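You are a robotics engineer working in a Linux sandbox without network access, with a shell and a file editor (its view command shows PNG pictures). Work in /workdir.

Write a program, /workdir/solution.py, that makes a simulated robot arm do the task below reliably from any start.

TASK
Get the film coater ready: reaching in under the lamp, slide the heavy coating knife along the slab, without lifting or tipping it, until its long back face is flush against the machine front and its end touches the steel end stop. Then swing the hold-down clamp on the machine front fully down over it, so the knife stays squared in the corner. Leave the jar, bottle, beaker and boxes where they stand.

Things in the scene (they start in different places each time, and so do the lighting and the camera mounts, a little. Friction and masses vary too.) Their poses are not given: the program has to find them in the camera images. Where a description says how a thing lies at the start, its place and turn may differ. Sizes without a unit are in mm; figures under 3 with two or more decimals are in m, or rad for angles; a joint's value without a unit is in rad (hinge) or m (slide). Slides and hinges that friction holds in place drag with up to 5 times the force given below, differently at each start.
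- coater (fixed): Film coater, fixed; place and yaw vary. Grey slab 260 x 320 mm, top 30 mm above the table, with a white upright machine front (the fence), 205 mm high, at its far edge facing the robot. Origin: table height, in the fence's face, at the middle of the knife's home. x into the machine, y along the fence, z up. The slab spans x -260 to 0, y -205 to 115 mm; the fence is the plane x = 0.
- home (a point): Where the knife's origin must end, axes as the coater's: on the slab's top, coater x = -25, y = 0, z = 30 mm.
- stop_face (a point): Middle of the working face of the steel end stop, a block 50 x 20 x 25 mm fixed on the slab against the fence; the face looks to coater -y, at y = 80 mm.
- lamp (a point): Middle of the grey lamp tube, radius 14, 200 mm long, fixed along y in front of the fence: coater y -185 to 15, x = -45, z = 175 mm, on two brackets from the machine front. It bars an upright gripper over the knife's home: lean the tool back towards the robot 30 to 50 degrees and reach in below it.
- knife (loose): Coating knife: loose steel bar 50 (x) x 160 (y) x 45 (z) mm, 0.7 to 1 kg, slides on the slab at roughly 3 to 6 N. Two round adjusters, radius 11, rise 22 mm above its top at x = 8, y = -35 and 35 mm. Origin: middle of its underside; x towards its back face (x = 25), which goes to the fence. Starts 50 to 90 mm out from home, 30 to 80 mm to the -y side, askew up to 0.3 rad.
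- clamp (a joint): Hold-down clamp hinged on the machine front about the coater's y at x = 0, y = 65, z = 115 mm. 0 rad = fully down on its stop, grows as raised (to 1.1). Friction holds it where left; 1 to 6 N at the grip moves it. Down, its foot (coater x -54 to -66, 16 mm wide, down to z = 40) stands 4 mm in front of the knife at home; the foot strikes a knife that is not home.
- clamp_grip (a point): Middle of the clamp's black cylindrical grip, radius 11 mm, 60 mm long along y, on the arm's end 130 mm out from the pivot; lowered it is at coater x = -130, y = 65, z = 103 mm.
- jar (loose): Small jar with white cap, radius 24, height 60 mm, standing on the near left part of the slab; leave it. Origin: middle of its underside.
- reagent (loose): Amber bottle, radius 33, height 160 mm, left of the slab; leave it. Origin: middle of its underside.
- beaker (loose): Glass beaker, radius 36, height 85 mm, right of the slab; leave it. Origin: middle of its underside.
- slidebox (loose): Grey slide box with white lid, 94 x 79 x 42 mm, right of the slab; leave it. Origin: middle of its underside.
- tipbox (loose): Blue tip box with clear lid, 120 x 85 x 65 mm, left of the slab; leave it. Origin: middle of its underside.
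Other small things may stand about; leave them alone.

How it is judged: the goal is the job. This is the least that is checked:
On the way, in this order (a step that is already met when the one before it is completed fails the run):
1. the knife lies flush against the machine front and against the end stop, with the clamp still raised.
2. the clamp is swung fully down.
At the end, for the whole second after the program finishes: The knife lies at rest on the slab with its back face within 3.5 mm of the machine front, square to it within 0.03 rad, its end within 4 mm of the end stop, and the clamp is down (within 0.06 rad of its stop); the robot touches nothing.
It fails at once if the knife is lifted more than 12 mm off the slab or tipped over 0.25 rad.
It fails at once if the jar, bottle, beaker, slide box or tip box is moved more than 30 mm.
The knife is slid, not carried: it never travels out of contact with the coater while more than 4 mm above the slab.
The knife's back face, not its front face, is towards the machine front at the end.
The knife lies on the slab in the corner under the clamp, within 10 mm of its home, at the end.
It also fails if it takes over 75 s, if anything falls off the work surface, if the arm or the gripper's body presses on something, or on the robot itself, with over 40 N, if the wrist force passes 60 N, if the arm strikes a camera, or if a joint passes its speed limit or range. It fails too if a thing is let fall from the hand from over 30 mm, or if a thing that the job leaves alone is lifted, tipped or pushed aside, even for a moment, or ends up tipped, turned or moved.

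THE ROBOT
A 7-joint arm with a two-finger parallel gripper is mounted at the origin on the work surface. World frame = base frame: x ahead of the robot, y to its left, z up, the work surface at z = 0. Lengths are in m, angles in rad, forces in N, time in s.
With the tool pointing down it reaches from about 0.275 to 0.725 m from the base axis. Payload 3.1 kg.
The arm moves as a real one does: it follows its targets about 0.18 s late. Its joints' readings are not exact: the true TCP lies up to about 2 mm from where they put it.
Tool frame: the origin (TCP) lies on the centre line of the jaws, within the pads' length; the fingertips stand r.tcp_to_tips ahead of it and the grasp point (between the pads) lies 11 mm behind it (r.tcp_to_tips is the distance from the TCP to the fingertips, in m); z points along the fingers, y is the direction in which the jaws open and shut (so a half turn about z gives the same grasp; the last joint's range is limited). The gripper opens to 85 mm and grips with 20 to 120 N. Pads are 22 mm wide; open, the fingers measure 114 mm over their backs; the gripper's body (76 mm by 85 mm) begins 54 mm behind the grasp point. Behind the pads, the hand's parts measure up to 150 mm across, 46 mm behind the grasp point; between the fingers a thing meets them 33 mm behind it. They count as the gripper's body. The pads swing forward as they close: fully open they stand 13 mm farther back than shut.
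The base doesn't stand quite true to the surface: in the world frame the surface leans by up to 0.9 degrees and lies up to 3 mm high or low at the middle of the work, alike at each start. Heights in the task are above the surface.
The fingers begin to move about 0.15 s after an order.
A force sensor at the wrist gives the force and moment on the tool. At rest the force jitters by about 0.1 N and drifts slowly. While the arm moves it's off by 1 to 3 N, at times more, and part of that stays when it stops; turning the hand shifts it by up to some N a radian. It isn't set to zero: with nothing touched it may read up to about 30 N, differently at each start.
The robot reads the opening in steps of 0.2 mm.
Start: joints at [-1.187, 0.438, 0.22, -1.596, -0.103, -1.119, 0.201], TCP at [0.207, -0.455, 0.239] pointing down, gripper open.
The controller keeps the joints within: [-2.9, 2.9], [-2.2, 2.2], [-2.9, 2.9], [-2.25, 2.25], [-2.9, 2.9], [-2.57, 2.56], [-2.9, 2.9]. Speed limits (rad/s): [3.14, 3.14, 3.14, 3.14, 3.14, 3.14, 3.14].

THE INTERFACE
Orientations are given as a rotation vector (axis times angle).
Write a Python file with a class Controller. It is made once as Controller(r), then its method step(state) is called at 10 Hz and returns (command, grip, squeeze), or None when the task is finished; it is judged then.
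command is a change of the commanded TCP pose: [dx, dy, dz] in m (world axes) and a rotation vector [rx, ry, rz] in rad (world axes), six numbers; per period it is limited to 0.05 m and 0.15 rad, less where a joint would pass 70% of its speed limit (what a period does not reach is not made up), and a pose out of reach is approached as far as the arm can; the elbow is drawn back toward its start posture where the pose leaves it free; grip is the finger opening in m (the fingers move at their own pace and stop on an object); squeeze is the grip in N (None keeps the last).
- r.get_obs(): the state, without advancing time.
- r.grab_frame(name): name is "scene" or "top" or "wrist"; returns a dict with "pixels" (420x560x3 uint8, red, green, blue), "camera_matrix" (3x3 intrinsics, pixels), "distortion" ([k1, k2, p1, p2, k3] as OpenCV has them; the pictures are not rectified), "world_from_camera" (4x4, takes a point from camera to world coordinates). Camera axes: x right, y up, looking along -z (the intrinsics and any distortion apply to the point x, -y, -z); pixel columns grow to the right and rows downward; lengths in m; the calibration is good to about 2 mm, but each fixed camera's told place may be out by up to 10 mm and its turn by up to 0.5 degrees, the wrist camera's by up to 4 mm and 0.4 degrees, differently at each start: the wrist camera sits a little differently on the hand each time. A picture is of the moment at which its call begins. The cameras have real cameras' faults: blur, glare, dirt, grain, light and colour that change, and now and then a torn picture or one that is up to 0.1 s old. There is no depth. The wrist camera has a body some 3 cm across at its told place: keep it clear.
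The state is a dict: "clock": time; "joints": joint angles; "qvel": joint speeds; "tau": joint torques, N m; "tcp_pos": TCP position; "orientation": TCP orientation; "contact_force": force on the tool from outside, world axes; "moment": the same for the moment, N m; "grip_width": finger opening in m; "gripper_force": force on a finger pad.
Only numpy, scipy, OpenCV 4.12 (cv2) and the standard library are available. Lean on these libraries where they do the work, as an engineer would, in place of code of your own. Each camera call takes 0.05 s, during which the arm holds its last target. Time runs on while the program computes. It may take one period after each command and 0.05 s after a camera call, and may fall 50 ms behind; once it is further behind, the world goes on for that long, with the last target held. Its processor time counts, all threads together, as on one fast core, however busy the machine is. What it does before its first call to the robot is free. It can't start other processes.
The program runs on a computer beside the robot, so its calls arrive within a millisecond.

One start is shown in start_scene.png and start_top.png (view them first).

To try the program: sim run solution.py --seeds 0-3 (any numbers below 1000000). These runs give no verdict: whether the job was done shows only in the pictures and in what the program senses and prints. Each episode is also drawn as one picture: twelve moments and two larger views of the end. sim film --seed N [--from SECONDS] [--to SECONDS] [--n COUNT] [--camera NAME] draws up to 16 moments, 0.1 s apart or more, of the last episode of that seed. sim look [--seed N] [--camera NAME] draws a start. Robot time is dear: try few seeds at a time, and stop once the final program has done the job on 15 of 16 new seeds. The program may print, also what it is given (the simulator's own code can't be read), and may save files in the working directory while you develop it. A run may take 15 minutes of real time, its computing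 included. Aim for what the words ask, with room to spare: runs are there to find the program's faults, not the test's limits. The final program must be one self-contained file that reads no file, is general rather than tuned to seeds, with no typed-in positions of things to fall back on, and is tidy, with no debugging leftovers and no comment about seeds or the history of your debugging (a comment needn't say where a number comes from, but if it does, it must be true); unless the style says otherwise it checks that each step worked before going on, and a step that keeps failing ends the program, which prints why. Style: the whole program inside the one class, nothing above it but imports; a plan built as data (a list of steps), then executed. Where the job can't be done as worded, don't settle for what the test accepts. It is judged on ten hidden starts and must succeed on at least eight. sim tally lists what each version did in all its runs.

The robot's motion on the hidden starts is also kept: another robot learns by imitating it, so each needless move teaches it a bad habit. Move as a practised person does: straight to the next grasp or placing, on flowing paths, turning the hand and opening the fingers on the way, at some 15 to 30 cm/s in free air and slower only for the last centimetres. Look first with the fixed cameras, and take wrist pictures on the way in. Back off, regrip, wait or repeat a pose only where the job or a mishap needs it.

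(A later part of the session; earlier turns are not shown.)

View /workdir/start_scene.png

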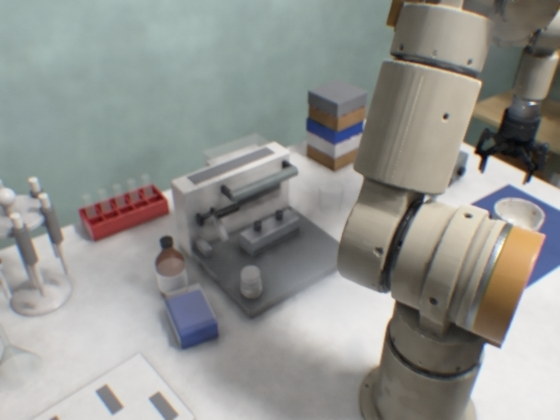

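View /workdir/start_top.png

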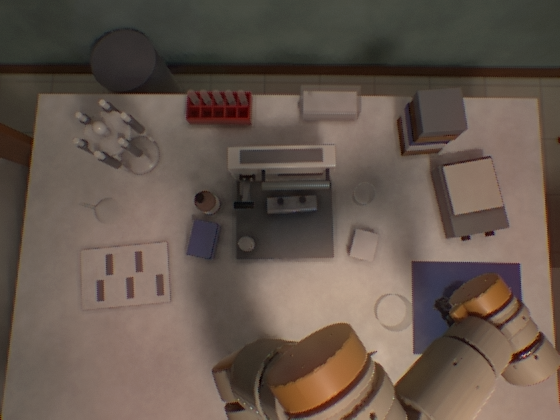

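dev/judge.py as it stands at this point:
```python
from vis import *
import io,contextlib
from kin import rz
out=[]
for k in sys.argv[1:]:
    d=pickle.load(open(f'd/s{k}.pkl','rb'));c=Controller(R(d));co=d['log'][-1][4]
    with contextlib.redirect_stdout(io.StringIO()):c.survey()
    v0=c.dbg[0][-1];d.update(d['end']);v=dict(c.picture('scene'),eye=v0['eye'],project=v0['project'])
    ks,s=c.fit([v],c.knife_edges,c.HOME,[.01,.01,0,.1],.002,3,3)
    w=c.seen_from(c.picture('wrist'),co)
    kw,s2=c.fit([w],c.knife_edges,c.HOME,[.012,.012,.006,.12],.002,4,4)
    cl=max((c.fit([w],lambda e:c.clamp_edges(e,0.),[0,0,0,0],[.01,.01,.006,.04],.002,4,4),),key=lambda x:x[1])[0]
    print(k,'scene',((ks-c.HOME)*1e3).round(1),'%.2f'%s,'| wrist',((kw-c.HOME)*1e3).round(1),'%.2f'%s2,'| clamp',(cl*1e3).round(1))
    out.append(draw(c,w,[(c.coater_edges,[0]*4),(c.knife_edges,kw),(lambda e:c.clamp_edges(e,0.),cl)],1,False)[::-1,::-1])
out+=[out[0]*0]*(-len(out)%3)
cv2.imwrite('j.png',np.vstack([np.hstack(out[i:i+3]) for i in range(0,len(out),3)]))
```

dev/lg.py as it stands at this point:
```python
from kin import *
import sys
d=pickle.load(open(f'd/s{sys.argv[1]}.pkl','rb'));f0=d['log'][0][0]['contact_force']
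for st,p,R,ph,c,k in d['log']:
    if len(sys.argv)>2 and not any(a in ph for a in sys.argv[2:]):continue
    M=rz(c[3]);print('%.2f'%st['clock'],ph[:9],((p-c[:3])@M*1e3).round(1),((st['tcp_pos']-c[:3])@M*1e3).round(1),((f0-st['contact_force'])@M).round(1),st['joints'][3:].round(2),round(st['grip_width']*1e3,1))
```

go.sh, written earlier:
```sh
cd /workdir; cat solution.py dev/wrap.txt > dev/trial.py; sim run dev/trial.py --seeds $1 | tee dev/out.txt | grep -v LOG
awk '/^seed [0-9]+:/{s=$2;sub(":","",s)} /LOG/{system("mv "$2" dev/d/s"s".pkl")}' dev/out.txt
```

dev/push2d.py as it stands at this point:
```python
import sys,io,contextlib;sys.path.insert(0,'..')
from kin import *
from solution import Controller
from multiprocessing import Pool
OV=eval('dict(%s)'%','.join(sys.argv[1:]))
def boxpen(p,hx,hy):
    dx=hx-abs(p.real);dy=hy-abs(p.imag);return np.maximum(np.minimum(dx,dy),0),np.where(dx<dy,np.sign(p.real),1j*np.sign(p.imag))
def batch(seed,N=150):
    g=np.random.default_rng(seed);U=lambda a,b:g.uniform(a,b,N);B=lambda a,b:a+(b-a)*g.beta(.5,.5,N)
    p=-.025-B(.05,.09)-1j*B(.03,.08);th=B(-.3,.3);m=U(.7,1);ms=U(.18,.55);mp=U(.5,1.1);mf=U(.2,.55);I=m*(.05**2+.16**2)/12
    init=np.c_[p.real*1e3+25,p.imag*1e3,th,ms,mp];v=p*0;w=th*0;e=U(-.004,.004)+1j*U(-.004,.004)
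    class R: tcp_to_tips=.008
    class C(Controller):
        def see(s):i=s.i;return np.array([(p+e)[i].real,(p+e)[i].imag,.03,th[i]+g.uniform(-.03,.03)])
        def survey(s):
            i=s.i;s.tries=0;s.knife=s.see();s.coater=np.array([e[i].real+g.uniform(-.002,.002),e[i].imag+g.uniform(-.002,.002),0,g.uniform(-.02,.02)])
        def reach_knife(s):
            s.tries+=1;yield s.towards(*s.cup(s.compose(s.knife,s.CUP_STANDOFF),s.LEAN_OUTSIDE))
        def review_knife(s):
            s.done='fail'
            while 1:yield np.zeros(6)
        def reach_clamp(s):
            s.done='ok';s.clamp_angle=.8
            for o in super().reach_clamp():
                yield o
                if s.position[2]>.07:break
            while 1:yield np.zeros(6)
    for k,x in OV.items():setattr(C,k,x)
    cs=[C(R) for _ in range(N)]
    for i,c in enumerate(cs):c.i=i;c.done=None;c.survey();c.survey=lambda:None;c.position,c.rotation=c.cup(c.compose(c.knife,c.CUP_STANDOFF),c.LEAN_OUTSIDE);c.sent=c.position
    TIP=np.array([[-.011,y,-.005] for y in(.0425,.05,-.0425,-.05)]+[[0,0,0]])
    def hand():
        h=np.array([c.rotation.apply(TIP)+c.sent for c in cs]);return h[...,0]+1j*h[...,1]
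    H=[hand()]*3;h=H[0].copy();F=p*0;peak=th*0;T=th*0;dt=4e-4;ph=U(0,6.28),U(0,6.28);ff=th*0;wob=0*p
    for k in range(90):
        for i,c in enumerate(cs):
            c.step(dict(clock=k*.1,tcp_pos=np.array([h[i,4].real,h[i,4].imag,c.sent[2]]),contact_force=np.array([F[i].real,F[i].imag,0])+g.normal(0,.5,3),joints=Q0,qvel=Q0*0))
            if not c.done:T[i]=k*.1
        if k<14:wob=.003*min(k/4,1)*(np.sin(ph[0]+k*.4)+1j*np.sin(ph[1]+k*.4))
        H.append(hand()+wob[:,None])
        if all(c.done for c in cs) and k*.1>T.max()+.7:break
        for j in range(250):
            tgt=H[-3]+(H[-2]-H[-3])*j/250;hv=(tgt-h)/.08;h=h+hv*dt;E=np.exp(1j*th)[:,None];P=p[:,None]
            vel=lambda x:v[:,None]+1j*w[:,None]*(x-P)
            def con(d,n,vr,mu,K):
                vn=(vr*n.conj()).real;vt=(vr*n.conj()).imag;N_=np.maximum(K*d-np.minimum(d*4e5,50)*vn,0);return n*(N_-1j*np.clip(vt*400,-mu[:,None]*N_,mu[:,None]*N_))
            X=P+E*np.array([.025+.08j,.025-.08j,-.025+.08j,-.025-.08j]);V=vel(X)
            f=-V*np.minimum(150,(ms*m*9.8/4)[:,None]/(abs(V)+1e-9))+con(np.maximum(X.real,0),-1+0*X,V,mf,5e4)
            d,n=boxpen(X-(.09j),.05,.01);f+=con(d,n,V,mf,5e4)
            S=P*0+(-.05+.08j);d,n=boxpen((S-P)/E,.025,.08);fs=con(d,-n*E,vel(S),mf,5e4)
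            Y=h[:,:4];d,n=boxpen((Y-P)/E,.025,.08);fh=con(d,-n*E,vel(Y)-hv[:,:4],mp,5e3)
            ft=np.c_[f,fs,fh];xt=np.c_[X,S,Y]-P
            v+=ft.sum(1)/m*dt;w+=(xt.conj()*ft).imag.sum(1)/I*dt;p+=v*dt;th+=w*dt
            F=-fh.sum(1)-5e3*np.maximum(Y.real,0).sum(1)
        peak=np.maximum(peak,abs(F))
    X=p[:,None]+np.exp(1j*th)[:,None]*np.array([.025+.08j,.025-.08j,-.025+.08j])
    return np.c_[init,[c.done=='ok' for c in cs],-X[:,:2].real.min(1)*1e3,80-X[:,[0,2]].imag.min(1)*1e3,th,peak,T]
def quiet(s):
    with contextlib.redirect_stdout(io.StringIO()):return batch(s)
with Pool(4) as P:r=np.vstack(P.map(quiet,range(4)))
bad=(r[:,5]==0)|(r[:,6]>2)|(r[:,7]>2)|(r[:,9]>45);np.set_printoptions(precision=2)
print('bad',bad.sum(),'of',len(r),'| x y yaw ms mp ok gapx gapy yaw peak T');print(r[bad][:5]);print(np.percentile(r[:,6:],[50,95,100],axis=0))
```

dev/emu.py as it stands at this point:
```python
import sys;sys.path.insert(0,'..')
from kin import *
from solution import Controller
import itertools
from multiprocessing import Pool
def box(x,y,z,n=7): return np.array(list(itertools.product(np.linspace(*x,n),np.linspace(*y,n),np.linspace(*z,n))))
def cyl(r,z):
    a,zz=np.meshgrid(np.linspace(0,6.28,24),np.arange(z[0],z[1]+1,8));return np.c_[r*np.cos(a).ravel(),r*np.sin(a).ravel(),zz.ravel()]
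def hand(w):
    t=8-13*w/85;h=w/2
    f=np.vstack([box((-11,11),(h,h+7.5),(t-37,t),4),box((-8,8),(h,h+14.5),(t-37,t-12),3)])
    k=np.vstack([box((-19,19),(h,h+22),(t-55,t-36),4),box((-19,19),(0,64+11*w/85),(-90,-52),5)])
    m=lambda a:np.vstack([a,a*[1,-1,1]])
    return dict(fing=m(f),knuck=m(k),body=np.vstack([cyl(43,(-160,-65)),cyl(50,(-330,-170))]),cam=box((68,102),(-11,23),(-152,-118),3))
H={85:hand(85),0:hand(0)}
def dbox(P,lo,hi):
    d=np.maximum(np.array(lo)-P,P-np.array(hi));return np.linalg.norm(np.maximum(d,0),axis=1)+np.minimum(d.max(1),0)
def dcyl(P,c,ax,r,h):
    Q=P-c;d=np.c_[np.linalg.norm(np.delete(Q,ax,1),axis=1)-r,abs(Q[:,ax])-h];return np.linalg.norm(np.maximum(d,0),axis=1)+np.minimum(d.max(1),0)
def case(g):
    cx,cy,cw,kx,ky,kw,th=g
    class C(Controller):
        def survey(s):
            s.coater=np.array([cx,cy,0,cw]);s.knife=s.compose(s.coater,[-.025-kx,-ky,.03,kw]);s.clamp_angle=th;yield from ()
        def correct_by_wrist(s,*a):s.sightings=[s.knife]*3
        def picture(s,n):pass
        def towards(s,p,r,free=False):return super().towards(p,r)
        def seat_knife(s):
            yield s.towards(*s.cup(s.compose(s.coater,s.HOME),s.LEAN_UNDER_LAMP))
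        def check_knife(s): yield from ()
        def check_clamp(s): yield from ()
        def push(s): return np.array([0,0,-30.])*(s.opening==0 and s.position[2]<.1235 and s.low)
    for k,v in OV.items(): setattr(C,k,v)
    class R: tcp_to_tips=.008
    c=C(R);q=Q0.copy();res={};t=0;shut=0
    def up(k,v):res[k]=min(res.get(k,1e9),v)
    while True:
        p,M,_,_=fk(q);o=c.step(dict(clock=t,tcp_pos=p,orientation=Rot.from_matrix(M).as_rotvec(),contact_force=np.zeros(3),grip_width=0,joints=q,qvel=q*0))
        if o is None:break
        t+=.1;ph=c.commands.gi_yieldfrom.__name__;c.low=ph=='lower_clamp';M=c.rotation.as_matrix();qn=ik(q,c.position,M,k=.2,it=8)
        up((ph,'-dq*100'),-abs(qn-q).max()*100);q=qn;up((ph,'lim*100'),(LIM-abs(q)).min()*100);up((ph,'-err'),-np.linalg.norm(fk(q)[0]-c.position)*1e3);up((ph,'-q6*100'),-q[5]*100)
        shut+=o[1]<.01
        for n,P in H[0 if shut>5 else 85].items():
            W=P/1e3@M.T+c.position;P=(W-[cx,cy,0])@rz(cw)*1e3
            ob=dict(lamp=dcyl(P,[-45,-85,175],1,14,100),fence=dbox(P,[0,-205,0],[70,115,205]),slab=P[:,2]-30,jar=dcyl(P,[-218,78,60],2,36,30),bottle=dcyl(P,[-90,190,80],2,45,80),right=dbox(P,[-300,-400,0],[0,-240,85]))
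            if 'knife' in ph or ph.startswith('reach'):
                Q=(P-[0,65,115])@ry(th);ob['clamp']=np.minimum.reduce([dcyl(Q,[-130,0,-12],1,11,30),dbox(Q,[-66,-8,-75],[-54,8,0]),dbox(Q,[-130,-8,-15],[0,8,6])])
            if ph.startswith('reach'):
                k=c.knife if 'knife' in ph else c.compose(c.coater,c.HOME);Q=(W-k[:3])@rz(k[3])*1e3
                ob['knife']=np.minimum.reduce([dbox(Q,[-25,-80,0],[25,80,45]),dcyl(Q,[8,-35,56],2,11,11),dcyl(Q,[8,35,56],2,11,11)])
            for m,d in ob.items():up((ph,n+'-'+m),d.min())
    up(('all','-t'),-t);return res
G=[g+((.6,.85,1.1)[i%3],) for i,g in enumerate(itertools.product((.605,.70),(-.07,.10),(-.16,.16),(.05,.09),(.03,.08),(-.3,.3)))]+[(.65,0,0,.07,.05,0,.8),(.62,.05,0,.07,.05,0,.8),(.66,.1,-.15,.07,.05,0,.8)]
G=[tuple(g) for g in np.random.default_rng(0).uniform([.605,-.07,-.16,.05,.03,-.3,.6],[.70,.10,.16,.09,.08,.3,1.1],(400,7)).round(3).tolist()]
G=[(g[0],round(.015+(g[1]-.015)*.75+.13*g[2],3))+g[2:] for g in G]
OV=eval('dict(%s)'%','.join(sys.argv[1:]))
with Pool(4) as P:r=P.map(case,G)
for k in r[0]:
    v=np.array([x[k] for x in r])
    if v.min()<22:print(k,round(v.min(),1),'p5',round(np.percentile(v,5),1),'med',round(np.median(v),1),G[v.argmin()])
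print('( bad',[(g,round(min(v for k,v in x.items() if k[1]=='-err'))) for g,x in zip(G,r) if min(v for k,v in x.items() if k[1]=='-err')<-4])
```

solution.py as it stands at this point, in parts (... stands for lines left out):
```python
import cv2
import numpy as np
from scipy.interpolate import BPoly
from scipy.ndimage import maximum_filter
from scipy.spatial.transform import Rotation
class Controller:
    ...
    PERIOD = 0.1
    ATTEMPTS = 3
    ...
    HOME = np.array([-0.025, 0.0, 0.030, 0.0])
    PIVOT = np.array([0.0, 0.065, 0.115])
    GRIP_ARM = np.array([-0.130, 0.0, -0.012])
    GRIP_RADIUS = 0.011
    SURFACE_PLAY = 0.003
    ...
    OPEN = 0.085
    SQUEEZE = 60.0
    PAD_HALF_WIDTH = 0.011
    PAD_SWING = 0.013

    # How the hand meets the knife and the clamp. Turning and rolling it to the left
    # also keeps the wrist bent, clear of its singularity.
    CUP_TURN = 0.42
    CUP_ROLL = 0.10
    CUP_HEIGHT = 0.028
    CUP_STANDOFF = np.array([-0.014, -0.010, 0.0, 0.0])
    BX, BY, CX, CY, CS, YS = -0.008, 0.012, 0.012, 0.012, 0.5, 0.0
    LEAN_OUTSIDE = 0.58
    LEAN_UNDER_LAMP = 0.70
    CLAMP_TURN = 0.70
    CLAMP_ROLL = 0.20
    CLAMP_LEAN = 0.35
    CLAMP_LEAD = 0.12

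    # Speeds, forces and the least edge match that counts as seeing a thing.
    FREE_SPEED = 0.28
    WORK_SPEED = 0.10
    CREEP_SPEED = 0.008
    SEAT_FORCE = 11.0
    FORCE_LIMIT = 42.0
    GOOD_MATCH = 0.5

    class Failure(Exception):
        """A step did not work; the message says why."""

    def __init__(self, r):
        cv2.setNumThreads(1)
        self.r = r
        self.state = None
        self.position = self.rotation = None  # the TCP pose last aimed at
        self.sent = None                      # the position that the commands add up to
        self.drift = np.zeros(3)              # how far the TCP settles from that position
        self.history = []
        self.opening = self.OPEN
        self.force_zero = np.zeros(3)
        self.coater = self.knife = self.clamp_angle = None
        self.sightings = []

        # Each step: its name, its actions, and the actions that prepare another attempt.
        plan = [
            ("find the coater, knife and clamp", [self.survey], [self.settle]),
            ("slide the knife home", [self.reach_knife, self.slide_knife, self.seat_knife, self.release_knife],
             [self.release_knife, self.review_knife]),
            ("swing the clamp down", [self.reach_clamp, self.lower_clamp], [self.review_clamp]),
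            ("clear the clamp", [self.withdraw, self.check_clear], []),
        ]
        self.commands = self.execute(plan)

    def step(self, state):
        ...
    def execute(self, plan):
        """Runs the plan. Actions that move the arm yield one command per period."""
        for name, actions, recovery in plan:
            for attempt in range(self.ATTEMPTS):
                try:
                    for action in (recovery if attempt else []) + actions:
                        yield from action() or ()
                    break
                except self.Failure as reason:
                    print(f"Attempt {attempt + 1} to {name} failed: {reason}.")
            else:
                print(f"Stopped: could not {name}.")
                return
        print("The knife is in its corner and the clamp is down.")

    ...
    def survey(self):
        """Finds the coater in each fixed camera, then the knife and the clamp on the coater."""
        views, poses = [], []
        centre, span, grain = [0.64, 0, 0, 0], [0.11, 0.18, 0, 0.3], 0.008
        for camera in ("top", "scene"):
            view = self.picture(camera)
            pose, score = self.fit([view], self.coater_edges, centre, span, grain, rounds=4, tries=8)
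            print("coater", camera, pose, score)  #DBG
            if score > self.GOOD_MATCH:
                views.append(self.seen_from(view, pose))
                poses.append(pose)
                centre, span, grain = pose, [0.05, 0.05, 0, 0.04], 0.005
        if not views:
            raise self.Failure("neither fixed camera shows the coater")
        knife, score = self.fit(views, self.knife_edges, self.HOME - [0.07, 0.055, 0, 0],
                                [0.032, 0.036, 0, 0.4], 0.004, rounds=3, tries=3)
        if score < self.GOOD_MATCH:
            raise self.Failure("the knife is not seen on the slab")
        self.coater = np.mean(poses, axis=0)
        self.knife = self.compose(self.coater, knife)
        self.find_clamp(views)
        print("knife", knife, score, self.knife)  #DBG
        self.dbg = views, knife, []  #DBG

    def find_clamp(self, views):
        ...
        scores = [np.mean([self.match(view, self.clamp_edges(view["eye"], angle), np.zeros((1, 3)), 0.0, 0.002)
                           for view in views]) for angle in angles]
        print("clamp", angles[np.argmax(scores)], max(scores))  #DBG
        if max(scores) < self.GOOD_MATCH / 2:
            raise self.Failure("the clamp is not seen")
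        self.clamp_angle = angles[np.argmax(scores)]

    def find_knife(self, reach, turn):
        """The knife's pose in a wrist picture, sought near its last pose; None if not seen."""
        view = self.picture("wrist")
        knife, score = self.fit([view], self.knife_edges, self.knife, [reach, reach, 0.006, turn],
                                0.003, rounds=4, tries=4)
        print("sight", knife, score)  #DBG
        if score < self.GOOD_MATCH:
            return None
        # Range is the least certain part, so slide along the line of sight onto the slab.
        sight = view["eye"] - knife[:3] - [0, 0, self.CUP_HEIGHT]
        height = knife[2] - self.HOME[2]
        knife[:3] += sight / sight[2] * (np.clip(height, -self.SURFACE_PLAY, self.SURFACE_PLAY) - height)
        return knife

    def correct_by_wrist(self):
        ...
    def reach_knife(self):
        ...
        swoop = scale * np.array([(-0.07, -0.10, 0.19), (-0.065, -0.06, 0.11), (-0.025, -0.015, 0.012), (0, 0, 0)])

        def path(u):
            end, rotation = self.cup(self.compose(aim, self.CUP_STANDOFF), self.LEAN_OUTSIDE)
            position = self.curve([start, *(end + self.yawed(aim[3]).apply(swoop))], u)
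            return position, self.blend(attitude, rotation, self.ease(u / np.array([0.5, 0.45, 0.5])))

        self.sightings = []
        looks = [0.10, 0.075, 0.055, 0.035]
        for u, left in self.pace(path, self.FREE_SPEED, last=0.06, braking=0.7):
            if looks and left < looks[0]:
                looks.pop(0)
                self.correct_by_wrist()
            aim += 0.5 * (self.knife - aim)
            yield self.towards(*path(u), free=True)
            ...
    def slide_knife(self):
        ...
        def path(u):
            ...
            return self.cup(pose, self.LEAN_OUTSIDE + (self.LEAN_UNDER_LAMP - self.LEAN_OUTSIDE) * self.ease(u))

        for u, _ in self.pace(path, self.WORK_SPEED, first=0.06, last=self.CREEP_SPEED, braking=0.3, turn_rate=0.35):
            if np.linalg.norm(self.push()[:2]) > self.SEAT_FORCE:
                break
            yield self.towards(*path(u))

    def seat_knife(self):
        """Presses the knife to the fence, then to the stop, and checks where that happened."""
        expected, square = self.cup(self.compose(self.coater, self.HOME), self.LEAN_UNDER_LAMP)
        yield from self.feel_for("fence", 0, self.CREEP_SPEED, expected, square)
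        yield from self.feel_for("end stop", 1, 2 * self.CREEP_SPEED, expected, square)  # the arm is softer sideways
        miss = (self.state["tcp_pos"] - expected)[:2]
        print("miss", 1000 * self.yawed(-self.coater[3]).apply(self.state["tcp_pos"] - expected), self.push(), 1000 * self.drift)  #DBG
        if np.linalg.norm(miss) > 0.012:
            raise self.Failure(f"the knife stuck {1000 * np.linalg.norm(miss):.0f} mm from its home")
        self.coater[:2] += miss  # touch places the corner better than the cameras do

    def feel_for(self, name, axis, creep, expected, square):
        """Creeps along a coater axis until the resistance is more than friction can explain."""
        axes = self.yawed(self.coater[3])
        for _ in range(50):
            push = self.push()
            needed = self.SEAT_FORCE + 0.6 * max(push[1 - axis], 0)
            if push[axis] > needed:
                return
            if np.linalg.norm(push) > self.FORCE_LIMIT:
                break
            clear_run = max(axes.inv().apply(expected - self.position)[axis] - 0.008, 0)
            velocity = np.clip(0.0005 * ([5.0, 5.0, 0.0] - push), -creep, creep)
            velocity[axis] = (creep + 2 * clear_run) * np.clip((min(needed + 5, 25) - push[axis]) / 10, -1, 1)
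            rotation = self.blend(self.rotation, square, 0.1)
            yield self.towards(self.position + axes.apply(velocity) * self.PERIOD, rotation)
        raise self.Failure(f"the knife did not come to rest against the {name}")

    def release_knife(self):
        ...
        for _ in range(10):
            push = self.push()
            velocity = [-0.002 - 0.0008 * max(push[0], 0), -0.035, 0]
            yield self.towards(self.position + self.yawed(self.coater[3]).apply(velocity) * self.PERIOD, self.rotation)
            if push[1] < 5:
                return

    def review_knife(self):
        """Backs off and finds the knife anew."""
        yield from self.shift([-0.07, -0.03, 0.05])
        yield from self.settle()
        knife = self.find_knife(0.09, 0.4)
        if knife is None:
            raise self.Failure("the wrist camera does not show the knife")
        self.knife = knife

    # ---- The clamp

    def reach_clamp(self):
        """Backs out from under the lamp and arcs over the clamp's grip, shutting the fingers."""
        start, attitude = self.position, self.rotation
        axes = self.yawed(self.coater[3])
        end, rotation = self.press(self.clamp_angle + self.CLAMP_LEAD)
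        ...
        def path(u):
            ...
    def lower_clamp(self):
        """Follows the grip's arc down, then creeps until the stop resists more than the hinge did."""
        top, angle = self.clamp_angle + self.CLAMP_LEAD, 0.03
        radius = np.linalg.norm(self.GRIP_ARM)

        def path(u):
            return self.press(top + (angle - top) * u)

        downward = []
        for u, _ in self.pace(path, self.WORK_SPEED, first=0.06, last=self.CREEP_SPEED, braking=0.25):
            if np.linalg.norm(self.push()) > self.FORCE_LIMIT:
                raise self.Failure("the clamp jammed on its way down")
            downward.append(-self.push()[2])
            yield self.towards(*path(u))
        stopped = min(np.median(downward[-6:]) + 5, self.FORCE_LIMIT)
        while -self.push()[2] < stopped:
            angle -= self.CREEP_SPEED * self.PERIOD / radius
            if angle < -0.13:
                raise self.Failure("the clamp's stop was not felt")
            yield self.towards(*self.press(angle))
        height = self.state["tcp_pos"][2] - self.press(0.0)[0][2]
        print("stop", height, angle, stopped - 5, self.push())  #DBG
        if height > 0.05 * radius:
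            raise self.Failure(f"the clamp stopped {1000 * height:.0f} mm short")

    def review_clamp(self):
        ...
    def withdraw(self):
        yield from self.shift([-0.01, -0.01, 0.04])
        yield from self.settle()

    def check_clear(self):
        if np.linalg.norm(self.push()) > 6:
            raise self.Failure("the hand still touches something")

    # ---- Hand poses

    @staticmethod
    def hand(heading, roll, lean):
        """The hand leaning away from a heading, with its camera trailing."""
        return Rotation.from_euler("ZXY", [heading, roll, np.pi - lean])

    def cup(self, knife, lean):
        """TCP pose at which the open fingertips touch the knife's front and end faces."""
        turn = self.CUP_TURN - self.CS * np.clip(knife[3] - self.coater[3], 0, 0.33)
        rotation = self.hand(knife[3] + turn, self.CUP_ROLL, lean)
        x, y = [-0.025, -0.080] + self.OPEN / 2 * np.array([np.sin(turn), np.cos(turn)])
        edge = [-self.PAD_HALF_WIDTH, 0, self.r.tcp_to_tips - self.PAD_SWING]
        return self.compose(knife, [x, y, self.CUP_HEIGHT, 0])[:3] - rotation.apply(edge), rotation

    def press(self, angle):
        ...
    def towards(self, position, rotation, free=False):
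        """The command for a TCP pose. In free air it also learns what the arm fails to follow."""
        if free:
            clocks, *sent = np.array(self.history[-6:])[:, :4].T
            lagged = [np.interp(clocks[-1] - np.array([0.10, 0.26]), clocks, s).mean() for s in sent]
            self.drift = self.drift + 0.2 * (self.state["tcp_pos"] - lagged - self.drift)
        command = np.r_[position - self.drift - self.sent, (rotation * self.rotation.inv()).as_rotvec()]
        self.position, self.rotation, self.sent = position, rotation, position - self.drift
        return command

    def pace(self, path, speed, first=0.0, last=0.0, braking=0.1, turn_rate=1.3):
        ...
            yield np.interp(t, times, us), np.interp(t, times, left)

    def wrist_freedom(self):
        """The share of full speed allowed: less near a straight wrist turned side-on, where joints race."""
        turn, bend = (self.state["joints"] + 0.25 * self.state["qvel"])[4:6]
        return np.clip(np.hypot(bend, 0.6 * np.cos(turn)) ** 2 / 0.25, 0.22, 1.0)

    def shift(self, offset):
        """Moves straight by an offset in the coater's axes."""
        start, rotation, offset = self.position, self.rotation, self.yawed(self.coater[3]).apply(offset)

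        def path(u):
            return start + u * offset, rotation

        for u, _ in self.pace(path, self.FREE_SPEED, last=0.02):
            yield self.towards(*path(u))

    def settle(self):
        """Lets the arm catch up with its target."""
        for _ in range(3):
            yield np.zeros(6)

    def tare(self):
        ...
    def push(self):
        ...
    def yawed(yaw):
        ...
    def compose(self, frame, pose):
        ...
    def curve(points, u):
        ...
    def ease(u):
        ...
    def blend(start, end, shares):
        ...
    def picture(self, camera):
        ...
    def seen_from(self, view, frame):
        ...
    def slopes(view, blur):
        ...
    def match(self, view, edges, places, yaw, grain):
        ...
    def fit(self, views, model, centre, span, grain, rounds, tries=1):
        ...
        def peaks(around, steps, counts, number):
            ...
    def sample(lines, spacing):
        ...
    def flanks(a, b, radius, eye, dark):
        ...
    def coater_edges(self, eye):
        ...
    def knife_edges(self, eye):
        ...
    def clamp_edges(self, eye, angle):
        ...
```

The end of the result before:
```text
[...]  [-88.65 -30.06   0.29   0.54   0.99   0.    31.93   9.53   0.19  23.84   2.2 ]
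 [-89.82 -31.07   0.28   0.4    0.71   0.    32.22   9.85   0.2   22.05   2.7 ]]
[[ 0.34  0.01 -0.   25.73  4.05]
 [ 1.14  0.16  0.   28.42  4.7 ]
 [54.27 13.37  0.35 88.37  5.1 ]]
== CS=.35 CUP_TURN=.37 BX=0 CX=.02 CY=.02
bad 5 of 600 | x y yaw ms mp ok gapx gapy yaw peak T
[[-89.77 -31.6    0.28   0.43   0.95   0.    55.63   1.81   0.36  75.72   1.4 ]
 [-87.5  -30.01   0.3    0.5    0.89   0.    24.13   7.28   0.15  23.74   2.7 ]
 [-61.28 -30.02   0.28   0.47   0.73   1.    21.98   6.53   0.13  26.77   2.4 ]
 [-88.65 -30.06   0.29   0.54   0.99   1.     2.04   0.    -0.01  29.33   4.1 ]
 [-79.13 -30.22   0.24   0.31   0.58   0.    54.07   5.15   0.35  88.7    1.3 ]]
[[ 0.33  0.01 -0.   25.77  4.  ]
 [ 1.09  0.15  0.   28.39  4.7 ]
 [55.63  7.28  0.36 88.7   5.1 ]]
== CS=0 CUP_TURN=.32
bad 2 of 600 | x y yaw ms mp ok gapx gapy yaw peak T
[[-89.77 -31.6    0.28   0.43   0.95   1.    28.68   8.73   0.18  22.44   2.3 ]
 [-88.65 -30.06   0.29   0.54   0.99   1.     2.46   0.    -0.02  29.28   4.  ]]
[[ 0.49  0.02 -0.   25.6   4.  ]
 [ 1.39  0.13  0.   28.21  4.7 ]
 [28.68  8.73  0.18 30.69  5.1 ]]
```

```bash
cd /workdir; python3 - <<'E'
s=open('solution.py').read()
def rep(a,b):
    global s
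    assert s.count(a)==1,a
    s=s.replace(a,b)
def between(a,b,new):
    global s
    i=s.index(a);j=s.index(b,i);s=s[:i]+new+s[j:]
rep("    BX, BY, CX, CY, CS, YS = -0.008, 0.012, 0.012, 0.012, 0.5, 0.0\n","")
rep("CUP_TURN = 0.42","CUP_TURN = 0.40");rep("CUP_HEIGHT = 0.028","CUP_HEIGHT = 0.030");rep("LAMP = 0.70","LAMP = 0.71")
rep("        self.sightings = []\n\n        # Each","        self.fixed_views = {}\n        self.sightings = []\n\n        # Each")
between("        # Each step:","        self.commands =",'''        # Each step: its name, how it starts, how it restarts after a mishap, and how it goes on.
        plan = [
            ("find the coater, knife and clamp", [], [self.settle], [self.survey]),
            ("slide the knife home", [self.reach_knife, self.slide_knife], [self.recover_knife],
             [self.seat_knife, self.release_knife, self.reach_clamp, self.check_knife]),
            ("swing the clamp down", [], [self.review_clamp, self.reach_clamp], [self.lower_clamp]),
            ("clear the clamp", [], [], [self.withdraw]),
        ]
''')
rep("for name, actions, recovery in plan","for name, start, restart, rest in plan")
rep("(recovery if attempt else []) + actions","(restart if attempt else start) + rest")
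rep("views, poses = [], []","self.fixed_views, poses = {}, []")
rep("views.append(self.seen_from(view, pose))","self.fixed_views[camera] = self.seen_from(view, pose)")
rep("        if not views:\n","        views = list(self.fixed_views.values())\n        if not views:\n")
between("    def find_knife","    def seat_knife",'''    def find_knife(self, reach, turn, grain=0.003):
        """The knife's pose in a wrist picture, sought near its last pose; None if not seen."""
        view = self.picture("wrist")
        knife, score = self.fit([view], self.knife_edges, self.knife, [reach, reach, 0.006, turn],
                                grain, rounds=4, tries=4)
        print("sight", knife, score)  #DBG
        if score < self.GOOD_MATCH:
            return None
        # Range is the least certain part, so slide along the line of sight to a possible height.
        sight = view["eye"] - knife[:3] - [0, 0, self.CUP_HEIGHT]
        height = knife[2] - self.HOME[2]
        knife[:3] += sight / sight[2] * (np.clip(height, -self.SURFACE_PLAY, self.SURFACE_PLAY) - height)
        knife[2] = self.HOME[2]
        return knife

    def correct_by_wrist(self):
        """Shifts the knife, and the coater with it, to where the wrist camera sees the knife."""
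        knife = self.find_knife(0.021, 0.035)
        if knife is not None:
            self.sightings.append(knife)
            knife = np.median(self.sightings, axis=0)
            self.coater[:2] += (knife - self.knife)[:2]
            self.knife = knife

    def check_knife(self):
        """Confirms that the released knife stayed home; the wrist camera decides if in doubt."""
        if "scene" in self.fixed_views:
            view = dict(self.fixed_views["scene"], image=self.picture("scene")["image"], slopes={})
            knife, score = self.fit([view], self.knife_edges, self.HOME, [0.018, 0.012, 0, 0.2], 0.003, rounds=3)
            print("check", 1000 * (knife - self.HOME), score)  #DBG
            if score > self.GOOD_MATCH and np.all(abs(knife - self.HOME) < [0.005, 0.005, 0.005, 0.04]):
                return
        yield from self.settle()
        knife = self.find_knife(0.021, 0.2)
        if knife is None or np.any(abs(knife - self.knife) > [0.008, 0.008, 0.008, 0.05]):
            raise self.Failure("the knife is not seen square in its corner")

    # ---- The knife

    def reach_knife(self):
        """Swoops down beside the knife's corner, taking wrist pictures once the hand has turned."""
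        start, attitude = self.position, self.rotation
        aim = self.knife.copy()
        swoop = [(-0.07, -0.10, 0.19), (-0.065, -0.06, 0.11), (-0.025, -0.015, 0.012), (0, 0, 0)]

        def path(u):
            end, rotation = self.cup(self.compose(aim, self.CUP_STANDOFF), self.LEAN_OUTSIDE)
            position = self.curve([start, *(end + self.yawed(aim[3]).apply(swoop))], u)
            return position, self.blend(attitude, rotation, self.ease(2 * u))

        looks = [0.10, 0.075, 0.055, 0.035]
        for u, left in self.pace(path, self.FREE_SPEED, last=0.06, braking=0.7):
            if looks and left < looks[0]:
                looks.pop(0)
                self.correct_by_wrist()
            if not looks and not self.sightings:
                raise self.Failure("the wrist camera does not show the knife")
            aim += 0.5 * (self.knife - aim)
            yield self.towards(*path(u), free=True)

    def slide_knife(self, speed=WORK_SPEED, lean=LEAN_OUTSIDE):
        """Cups the corner, end face first, and steers the knife to just short of its home."""
        axes = self.yawed(self.coater[3])
        end = self.compose(self.coater, self.HOME - [0.006, 0.010, 0, 0])
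        poses = [self.compose(self.knife, offset)
                 for offset in (self.CUP_STANDOFF, (-0.008, 0.012, 0, 0), (0.012, 0.012, 0, 0))]
        for pose in poses[1:]:
            pose[:3] -= axes.apply(np.maximum(axes.inv().apply((pose - end)[:3]), 0))  # never beyond the end

        def path(u):
            return self.cup(self.curve([*poses, end], u), lean + (self.LEAN_UNDER_LAMP - lean) * self.ease(u))

        self.tare()
        for u, _ in self.pace(path, speed, first=0.06, last=self.CREEP_SPEED, braking=0.3, turn_rate=3.5 * speed):
            if np.linalg.norm(self.push()[:2]) > self.SEAT_FORCE:
                break
            yield self.towards(*path(u), free=True)

''')
rep('''better than the cameras do
''','''better than the cameras do
        self.knife = self.compose(self.coater, self.HOME)
''')
rep('''max(push[1 - axis], 0)
''','''max(push[1 - axis], 0)
            if axes.inv().apply(expected - self.state["tcp_pos"])[axis] > 0.005:
                needed = max(needed, 2 * self.SEAT_FORCE)  # this early, the knife may still be askew
''')
rep("min(needed + 5, 25)","min(needed + 5, 27)")
between("    def review_knife","    # ---- The clamp",'''    def recover_knife(self):
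        """Backs off, finds the knife anew and slides it on slowly."""
        yield from self.release_knife()
        self.opening = self.OPEN
        axes = self.yawed(self.coater[3])
        self.knife = self.compose(self.coater, self.HOME - [0.04, 0.03, 0, 0])
        lookout, rotation = self.cup(self.compose(self.knife, [-0.06, -0.03, 0.09, 0]), self.LEAN_OUTSIDE)
        yield from self.travel(lookout, rotation, via=[np.r_[lookout[:2], self.position[2] + 0.03]])
        yield from self.settle()
        knife = self.find_knife(0.06, 0.45, grain=0.006)
        if knife is None:
            raise self.Failure("the wrist camera does not show the knife")
        self.knife = knife
        end, rotation = self.cup(self.compose(knife, self.CUP_STANDOFF), self.LEAN_UNDER_LAMP)
        yield from self.travel(end, rotation, via=[end + axes.apply([-0.04, -0.025, 0.02])])
        yield from self.slide_knife(self.WORK_SPEED / 4, self.LEAN_UNDER_LAMP)

''')
between("        stopped = min(np.median","    # ---- Hand poses",'''        drag = np.median(downward[-6:])
        while True:
            height = self.state["tcp_pos"][2] - self.press(0.0)[0][2]
            extra = 6 if height < self.SURFACE_PLAY else 15
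            if -self.push()[2] > min(drag + extra, self.FORCE_LIMIT):
                break
            angle -= self.CREEP_SPEED * self.PERIOD / radius
            if angle < -0.13:
                raise self.Failure("the clamp's stop was not felt")
            yield self.towards(*self.press(angle))
        print("stop", height, angle, drag, self.push())  #DBG
        if height > 0.04 * radius:
            raise self.Failure(f"the clamp stopped {1000 * height:.0f} mm short")

    def review_clamp(self):
        """Lifts the hand and measures the clamp's angle anew."""
        yield from self.travel(self.position + self.yawed(self.coater[3]).apply([-0.03, -0.03, 0.07]), self.rotation)
        yield from self.settle()
        self.find_clamp([self.seen_from(self.picture("wrist"), self.coater)])

    def withdraw(self):
        """Lifts the fingertips off the grip."""
        yield from self.travel(self.position + self.yawed(self.coater[3]).apply([-0.01, -0.01, 0.04]), self.rotation)
        yield from self.settle()
        if np.linalg.norm(self.push()) > 6:
            raise self.Failure("the hand still touches something")

''')
rep('''front and end faces."""
        turn = self.CUP_TURN - self.CS * np.clip(knife[3] - self.coater[3], 0, 0.33)''','''front and end faces.

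        A knife askew to the left is met more squarely, which puts the push left of its middle.
        """
        turn = self.CUP_TURN - 0.5 * np.clip(knife[3] - self.coater[3], 0, 0.3)''')
between("    def shift(self","    def settle",'''    def travel(self, end, rotation, via=()):
        """Moves to a TCP pose, bending towards any points in `via`."""
        points, attitude = [self.position, *via, end], self.rotation

        def path(u):
            return self.curve(points, u), self.blend(attitude, rotation, self.ease(u))

        for u, _ in self.pace(path, self.FREE_SPEED, last=0.02):
            yield self.towards(*path(u))

''')
rep("In free air it also learns what the arm fails to follow.","While the arm moves freely it also learns the drift.")
rep("GOOD_MATCH = 0.5","GOOD_MATCH = 0.45")
open('solution.py','w').write(s)
e=open('dev/push2d.py').read()
i=e.index("        def review_knife");j=e.index("    for k,x in OV")
e=e[:i]+'''        def find_knife(s,*a,**k):s.tries+=1;return s.see()
        def check_knife(s):
            if abs(th[s.i])>.05 or abs(p[s.i]+.025)>.007:raise s.Failure('x')
        def lower_clamp(s):
            s.done='ok'
            while 1:yield np.zeros(6)
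'''+e[j:]
e=e.replace("s.tries=0;","s.tries=0;s.clamp_angle=.8;").replace("range(90)","range(220)").replace("return h[...,0]+1j*h[...,1]","return h[...,0]+1j*h[...,1]-(h[...,2]>.085)*np.array([.15]*4+[0])")
e=e.replace("[c.done=='ok' for c in cs]","[(c.done=='ok')*c.tries for c in cs]").replace("r[:,5]==0","r[:,5]!=1").replace("[:5]);print","[:12]);print")
open('dev/push2d.py','w').write(e)
e=open('dev/emu.py').read().replace("        def check_clamp","        def release_knife(s):\n            yield s.towards(s.position+s.yawed(cw).apply([-.002,-.008,0]),s.rotation)\n        def check_clamp")
open('dev/emu.py','w').write(e)
w=open('dev/wrap.txt').read().replace("        if s.log[-1][3] == 'reach_clamp' and n == 7: s.r.grab_frame('wrist')\n","")
open('dev/wrap.txt','w').write(w)
E
cd dev; export OMP_NUM_THREADS=1; python3 push2d.py; python3 emu.py | grep "^(" | grep -E "dq|bad|-lamp|slab|fence"; sh go.sh 9 | grep -v drawn;  sh go.sh 4-5 | grep -v drawn; python3 judge.py 9 4 5; python3 lg.py 9 slide seat release
```

View /workdir/dev/j.png

```text
bad 0 of 600 | x y yaw ms mp ok gapx gapy yaw peak T
[]
[[ 0.25  0.01 -0.   25.62  5.8 ]
 [ 0.98  0.14  0.   28.65  6.4 ]
 [ 1.74  0.89  0.   32.32  6.8 ]]
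('reach_knife', '-dq*100') -30.1 p5 -18.7 med -13.3 (0.609, 0.059, -0.136, 0.051, 0.041, -0.218, 0.997)
('reach_knife', 'fing-slab') 13.0 p5 13.0 med 13.0 (0.668, -0.035, 0.026, 0.079, 0.07, 0.053, 0.665)
('slide_knife', '-dq*100') -17.4 p5 -8.0 med -5.4 (0.666, 0.012, -0.136, 0.06, 0.059, -0.063, 1.096)
('slide_knife', 'fing-fence') 20.1 p5 20.1 med 20.1 (0.684, 0.012, -0.021, 0.074, 0.073, -0.125, 0.734)
('slide_knife', 'fing-slab') 10.7 p5 10.7 med 10.7 (0.634, 0.03, 0.125, 0.087, 0.048, 0.043, 0.761)
('slide_knife', 'body-lamp') 18.9 p5 18.9 med 18.9 (0.684, 0.012, -0.021, 0.074, 0.073, -0.125, 0.734)
('seat_knife', '-dq*100') -5.1 p5 -3.9 med -2.4 (0.62, 0.087, 0.071, 0.064, 0.076, 0.127, 0.767)
('seat_knife', 'fing-fence') 14.1 p5 14.1 med 14.1 (0.66, -0.004, 0.15, 0.062, 0.066, 0.113, 1.062)
('seat_knife', 'fing-slab') 10.7 p5 10.7 med 10.7 (0.634, 0.03, 0.125, 0.087, 0.048, 0.043, 0.761)
('seat_knife', 'body-lamp') 14.3 p5 14.3 med 14.3 (0.617, 0.043, 0.047, 0.075, 0.049, 0.298, 1.09)
('release_knife', '-dq*100') -6.9 p5 -2.9 med -1.8 (0.62, 0.087, 0.071, 0.064, 0.076, 0.127, 0.767)
('release_knife', 'fing-fence') 16.1 p5 16.1 med 16.1 (0.619, 0.047, 0.136, 0.06, 0.077, 0.014, 0.956)
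('release_knife', 'fing-slab') 10.7 p5 10.7 med 10.7 (0.634, 0.03, 0.125, 0.087, 0.048, 0.043, 0.761)
('release_knife', 'body-lamp') 15.9 p5 15.9 med 15.9 (0.684, 0.012, -0.021, 0.074, 0.073, -0.125, 0.734)
('reach_clamp', '-dq*100') -32.8 p5 -27.3 med -14.9 (0.616, 0.058, -0.153, 0.09, 0.045, -0.023, 0.873)
('reach_clamp', 'fing-fence') 21.4 p5 21.4 med 21.6 (0.633, 0.022, 0.151, 0.053, 0.069, -0.015, 0.665)
('reach_clamp', 'fing-slab') 12.0 p5 12.0 med 12.0 (0.658, 0.033, -0.096, 0.085, 0.072, 0.047, 0.665)
('reach_clamp', 'knuck-lamp') 18.0 p5 18.6 med 24.4 (0.672, -0.005, 0.137, 0.063, 0.059, -0.238, 1.098)
('reach_clamp', 'body-lamp') 19.1 p5 19.1 med 19.2 (0.633, 0.022, 0.151, 0.053, 0.069, -0.015, 0.665)
('lower_clamp', '-dq*100') -4.5 p5 -4.0 med -3.4 (0.689, 0.01, -0.05, 0.09, 0.046, -0.19, 1.04)
('lower_clamp', 'knuck-lamp') 16.0 p5 16.0 med 16.0 (0.66, 0.04, -0.116, 0.053, 0.053, -0.114, 0.602)
('withdraw', '-dq*100') -2.8 p5 -2.7 med -2.5 (0.605, -0.032, 0.057, 0.059, 0.063, -0.174, 0.798)
('withdraw', 'knuck-lamp') 17.8 p5 17.8 med 17.8 (0.674, 0.038, 0.139, 0.083, 0.03, 0.214, 0.617)
( bad [((0.609, 0.059, -0.136, 0.051, 0.041, -0.218, 0.997), -11), ((0.607, 0.011, -0.154, 0.065, 0.046, -0.252, 0.992), -10), ((0.616, 0.058, -0.153, 0.09, 0.045, -0.023, 0.873), -4), ((0.639, 0.054, -0.115, 0.084, 0.05, -0.185, 1.092), -4)]
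seed 9: ran (15.59 s, 0.14 s of it while the program computed)
  peaks (forces smoothed over 0.04 s; joint_speed as a share of its limit): {'wrist_N': 37.54, 'joint_speed': 0.39}
  printed:
    coater top [ 0.721  -0.018   0.      0.0743] 0.8939536
    coater scene [ 0.7079 -0.0155  0.      0.082 ] 0.7745293
    clamp 0.9750000000000001 0.8283044
    knife [-0.085  -0.036   0.03    0.2506] 0.88445234 [ 0.6325 -0.0593  0.03    0.3287]
    sight [ 0.6256 -0.0577  0.0289  0.3556] 0.9507225
    sight [ 0.6257 -0.0582  0.0296  0.3556] 0.94271976
    sight [ 0.6256 -0.0583  0.03    0.3556] 0.8631149
    sight [ 0.6264 -0.0578  0.03    0.36  ] 0.77528006
    miss [ 3.9396 -4.1304 -0.3699] [10.1471 22.1731  0.3183] [ 0.7987 -3.8263  1.9029]
    check [ -0.75     0.       0.     -44.7412] 0.521576
    sight [ 0.6839 -0.0231  0.0263  0.0692] 0.53152066
    stop -0.002996790392447393 -0.04966133432143766 5.465981210693075 [ -0.1689  -2.9022 -13.1585]
    The knife is in its corner and the clamp is down.
1 run
seed 4: ran (16.87 s, 0.17 s of it while the program computed)
  peaks (forces smoothed over 0.04 s; joint_speed as a share of its limit): {'wrist_N': 27.92, 'joint_speed': 0.65}
  printed:
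    coater top [ 0.668   0.068   0.     -0.1207] 0.90365154
    coater scene [ 0.6674  0.0674  0.     -0.113 ] 0.8774039
    clamp 0.8 0.8451835
    knife [-0.089  -0.061   0.03   -0.2148] 0.79836947 [ 0.5722  0.0175  0.03   -0.3316]
    sight [ 0.5782  0.0177  0.0262 -0.3003] 0.686515
    sight [ 0.5785  0.0178  0.0266 -0.3003] 0.8098098
    sight [ 0.5779  0.0178  0.027  -0.3003] 0.7899782
    sight [ 0.5779  0.0177  0.0274 -0.3003] 0.73405534
    miss [ 1.4225 -2.0816  1.4252] [13.0382 19.8972  2.9055] [ 0.9987 -1.0205  2.2962]
    check [-0.75   -1.5     0.     -8.9482] 0.6324343
    stop -0.0020814014261831826 -0.05578912926924056 7.047838319749535 [  6.513    1.438  -14.9999]
    The knife is in its corner and the clamp is down.
seed 5: ran (35.88 s, 0.38 s of it while the program computed)
  peaks (forces smoothed over 0.04 s; joint_speed as a share of its limit): {'wrist_N': 28.22, 'joint_speed': 0.61}
  printed:
    coater top [ 0.659   0.033   0.     -0.0774] 0.8140246
    coater scene [ 0.6665  0.0343  0.     -0.0445] 0.8453925
    clamp 0.9500000000000001 0.78394157
    knife [-0.113  -0.062   0.03   -0.2625] 0.7947061 [ 0.5462 -0.0214  0.03   -0.3234]
    sight [ 0.5447 -0.0153  0.0244 -0.3279] 0.68271834
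    sight [ 0.5437 -0.0158  0.0255 -0.3279] 0.6685782
    sight [ 0.5433 -0.0144  0.0229 -0.3279] 0.77664024
    sight [ 0.5435 -0.0163  0.0263 -0.3234] 0.7463722
    miss [ 3.2041 -2.9475 -0.3443] [ 9.8172 19.0564 -2.3425] [0.904  0.4544 2.4613]
    check [ -0.75    -3.       0.     -53.6895] 0.53135115
    sight [ 0.6268  0.0345  0.0225 -0.1639] 0.35519996
    Attempt 1 to slide the knife home failed: the knife is not seen square in its corner.
    sight [ 0.6328  0.038   0.0263 -0.0609] 0.7955806
    miss [ 0.4748 -0.0716  3.1466] [10.8019 19.6204 -1.0348] [-0.4166 -3.6834 -0.4473]
    check [  0.      -3.75     0.     -44.7412] 0.5299213
    sight [ 0.6271  0.0372  0.0195 -0.2489] 0.35627827
    Attempt 2 to slide the knife home failed: the knife is not seen square in its corner.
    sight [ 0.6344  0.0385  0.0255 -0.052 ] 0.77879214
    miss [ 0.0885 -0.209   1.7722] [11.6698 19.0313 -1.3968] [ 0.4896 -3.5521  0.843 ]
    check [ -0.75   -3.75    0.    -35.793] 0.50715864
    stop -0.0029968804389870624 -0.05578912926924056 5.263356436308838 [  2.2766   4.8004 -18.6558]
    The knife is in its corner and the clamp is down.
2 run
9 scene [   3.5  -12.     0.  -113.3] 0.33 | wrist [-0.4  0.4 -2.3 -8.9] 0.52 | clamp [ 1.7  1.9 -8.2 16.4]
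4 scene [-5.  -1.5  0.  77.6] 0.60 | wrist [ 2.6  0.8 -5.   3. ] 0.69 | clamp [ 2.   0.2 -9.5 -3. ]
5 scene [  3.   -1.    0.  -77.6] 0.45 | wrist [-2.1 -9.4 -3.5  3. ] 0.31 | clamp [-1.3 -0.4 -8.5  6. ]
3.54 slide_kni [-103.6  -84.6   49.8] [-110.9  -99.9   55.1] [0.7 0.7 0.4] [-1.58  0.48 -0.6   1.74] 85.1
3.64 slide_kni [-99.  -76.1  49.7] [-107.5  -95.6   51.5] [0.2 0.4 0.6] [-1.58  0.48 -0.59  1.74] 85.1
3.74 slide_kni [-91.6 -69.7  49.5] [-105.2  -89.9   49.6] [0.9 0.8 0.3] [-1.59  0.48 -0.57  1.74] 85.1
3.84 slide_kni [-83.  -65.   49.3] [-101.4  -81.8   48.5] [ 1.1  3.4 -2.1] [-1.6   0.49 -0.55  1.74] 85.1
3.94 slide_kni [-74.  -61.3  49.2] [-95.4 -69.6  49. ] [ 0.3 -1.   0.7] [-1.62  0.52 -0.52  1.72] 85.1
4.04 slide_kni [-65.4 -58.3  49.2] [-88.5 -66.1  49.3] [ 2.9  0.1 -0.5] [-1.63  0.54 -0.49  1.7 ] 85.1
4.14 slide_kni [-59.  -56.2  49.1] [-80.7 -64.7  49. ] [ 2.6  0.6 -1.8] [-1.64  0.57 -0.46  1.69] 85.1
4.24 slide_kni [-54.3 -54.8  49.1] [-72.5 -62.7  48.8] [ 1.9  0.9 -1.5] [-1.65  0.59 -0.43  1.69] 85.1
4.34 slide_kni [-51.  -53.8  49.1] [-65.3 -60.2  48.8] [ 1.4 -0.8 -0.7] [-1.65  0.6  -0.41  1.69] 85.1
4.44 slide_kni [-48.5 -53.   49.1] [-60.3 -61.2  48.7] [ 1.8  0.2 -0.4] [-1.65  0.61 -0.39  1.7 ] 85.1
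4.54 slide_kni [-46.8 -52.5  49.1] [-55.9 -59.4  48.8] [ 2.2  0.7 -0.4] [-1.65  0.62 -0.37  1.71] 85.1
4.64 slide_kni [-45.6 -52.1  49.1] [-51.8 -56.2  49. ] [1.  0.3 1.1] [-1.65  0.62 -0.36  1.72] 85.1
4.74 slide_kni [-44.6 -51.8  49.1] [-49.  -53.6  49. ] [1.4 1.  1.3] [-1.65  0.62 -0.35  1.73] 85.1
4.84 seat_knif [-43.8 -51.6  49.1] [-47.3 -52.1  49. ] [3.  0.9 0.9] [-1.65  0.62 -0.34  1.73] 85.1
4.94 seat_knif [-43.  -51.4  49.1] [-45.9 -51.2  49. ] [3.6 0.8 0.9] [-1.65  0.62 -0.34  1.74] 85.1
5.04 seat_knif [-42.2 -51.1  49. ] [-44.7 -50.4  49.1] [3.1 1.1 0.5] [-1.65  0.62 -0.33  1.75] 85.1
5.14 seat_knif [-41.4 -50.9  49.2] [-44.3 -50.2  48.9] [ 4.4  1.2 -1.8] [-1.65  0.62 -0.33  1.75] 85.1
5.24 seat_knif [-40.6 -50.7  49.3] [-43.8 -49.9  48.7] [ 3.7  1.7 -2. ] [-1.65  0.61 -0.33  1.76] 85.1
5.34 seat_knif [-39.8 -50.6  49.4] [-43.4 -49.5  48.4] [ 3.3  2.1 -1.9] [-1.65  0.61 -0.33  1.76] 85.1
5.44 seat_knif [-39.  -50.4  49.5] [-42.9 -48.9  48.3] [ 4.3  1.5 -1.2] [-1.65  0.6  -0.33  1.77] 85.1
5.54 seat_knif [-38.2 -50.1  49.5] [-42.  -48.6  48.4] [ 6.5  1.3 -0.8] [-1.65  0.6  -0.33  1.77] 85.1
5.64 seat_knif [-37.4 -49.9  49.6] [-41.4 -48.4  48.4] [ 7.4  1.3 -0.9] [-1.65  0.59 -0.33  1.78] 85.1
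5.74 seat_knif [-36.6 -49.7  49.6] [-40.6 -48.3  48.4] [5.8 1.1 0.1] [-1.65  0.59 -0.33  1.79] 85.1
5.84 seat_knif [-35.9 -49.5  49.7] [-40.  -48.1  48.4] [ 7.8  1.2 -0.7] [-1.65  0.58 -0.33  1.79] 85.1
5.94 seat_knif [-35.1 -49.3  49.7] [-39.2 -47.9  48.4] [7.2 1.1 0.1] [-1.64  0.58 -0.33  1.8 ] 85.1
6.04 seat_knif [-34.4 -49.1  49.8] [-38.6 -47.7  48.4] [ 8.   1.2 -0.7] [-1.64  0.57 -0.33  1.8 ] 85.1
6.14 seat_knif [-33.7 -48.9  49.8] [-37.8 -47.5  48.4] [ 8.4  1.5 -0.3] [-1.64  0.57 -0.33  1.81] 85.1
6.24 seat_knif [-33.  -48.6  49.8] [-37.2 -47.4  48.4] [ 8.1  1.3 -0.2] [-1.64  0.57 -0.33  1.81] 85.1
6.34 seat_knif [-32.3 -48.5  49.9] [-36.5 -47.2  48.4] [ 9.1  1.9 -0.4] [-1.64  0.56 -0.33  1.81] 85.1
6.44 seat_knif [-31.7 -48.3  49.9] [-36.  -47.1  48.3] [ 9.   1.7 -0.2] [-1.64  0.56 -0.32  1.82] 85.1
6.54 seat_knif [-31.1 -48.1  50. ] [-35.5 -46.9  48.3] [10.3  1.7 -1.1] [-1.64  0.55 -0.32  1.82] 85.1
6.64 seat_knif [-30.6 -47.9  50.1] [-35.  -46.7  48.2] [11.6  2.1 -2. ] [-1.64  0.55 -0.32  1.83] 85.1
6.74 seat_knif [-31.1 -46.3  50.3] [-34.7 -46.7  48.2] [14.   2.8 -3.3] [-1.64  0.55 -0.32  1.83] 85.1
6.84 seat_knif [-31.5 -44.7  50.5] [-34.6 -46.6  48.2] [15.3  3.1 -4. ] [-1.64  0.54 -0.32  1.84] 85.1
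6.94 seat_knif [-32.4 -43.1  50.9] [-34.4 -46.6  48.1] [22.   4.6 -6.5] [-1.64  0.54 -0.32  1.84] 85.1
7.04 seat_knif [-33.4 -41.5  51.4] [-34.2 -46.5  48. ] [26.1  6.6 -9.6] [-1.64  0.54 -0.32  1.84] 85.1
7.14 seat_knif [-34.5 -39.9  52.3] [-34.2 -46.3  47.8] [ 27.8  11.6 -19.2] [-1.64  0.54 -0.31  1.84] 85.1
7.24 seat_knif [-35.5 -38.3  53.3] [-34.3 -46.2  47.8] [ 25.9  15.9 -19.4] [-1.65  0.54 -0.31  1.84] 85.1
7.34 seat_knif [-36.1 -37.2  53.7] [-34.5 -46.1  48.1] [16.6 19.5 -6.4] [-1.65  0.54 -0.3   1.84] 85.1
7.44 release_k [-41.  -36.6  53.7] [-38.6 -41.8  48.7] [10.7 22.7  0.8] [-1.66  0.54 -0.29  1.84] 85.1
7.54 release_k [-41.9 -40.1  53.7] [-38.6 -41.7  49.6] [ 9.2 26.   2.1] [-1.67  0.54 -0.29  1.84] 85.1
7.64 release_k [-42.6 -43.6  53.7] [-38.7 -41.8  50.2] [ 6.  22.8  3.8] [-1.67  0.54 -0.28  1.84] 85.1
7.74 release_k [-43.  -47.1  53.7] [-38.8 -42.   50.5] [ 3.7 15.1  5.3] [-1.67  0.53 -0.29  1.84] 85.1
7.84 release_k [-43.2 -50.6  53.7] [-39.1 -42.2  50.9] [0.5 9.2 5.7] [-1.67  0.53 -0.29  1.84] 85.1
7.94 release_k [-43.4 -54.1  53.7] [-40.3 -42.7  51.2] [-0.5  5.4  4.1] [-1.67  0.53 -0.3   1.85] 85.1
```

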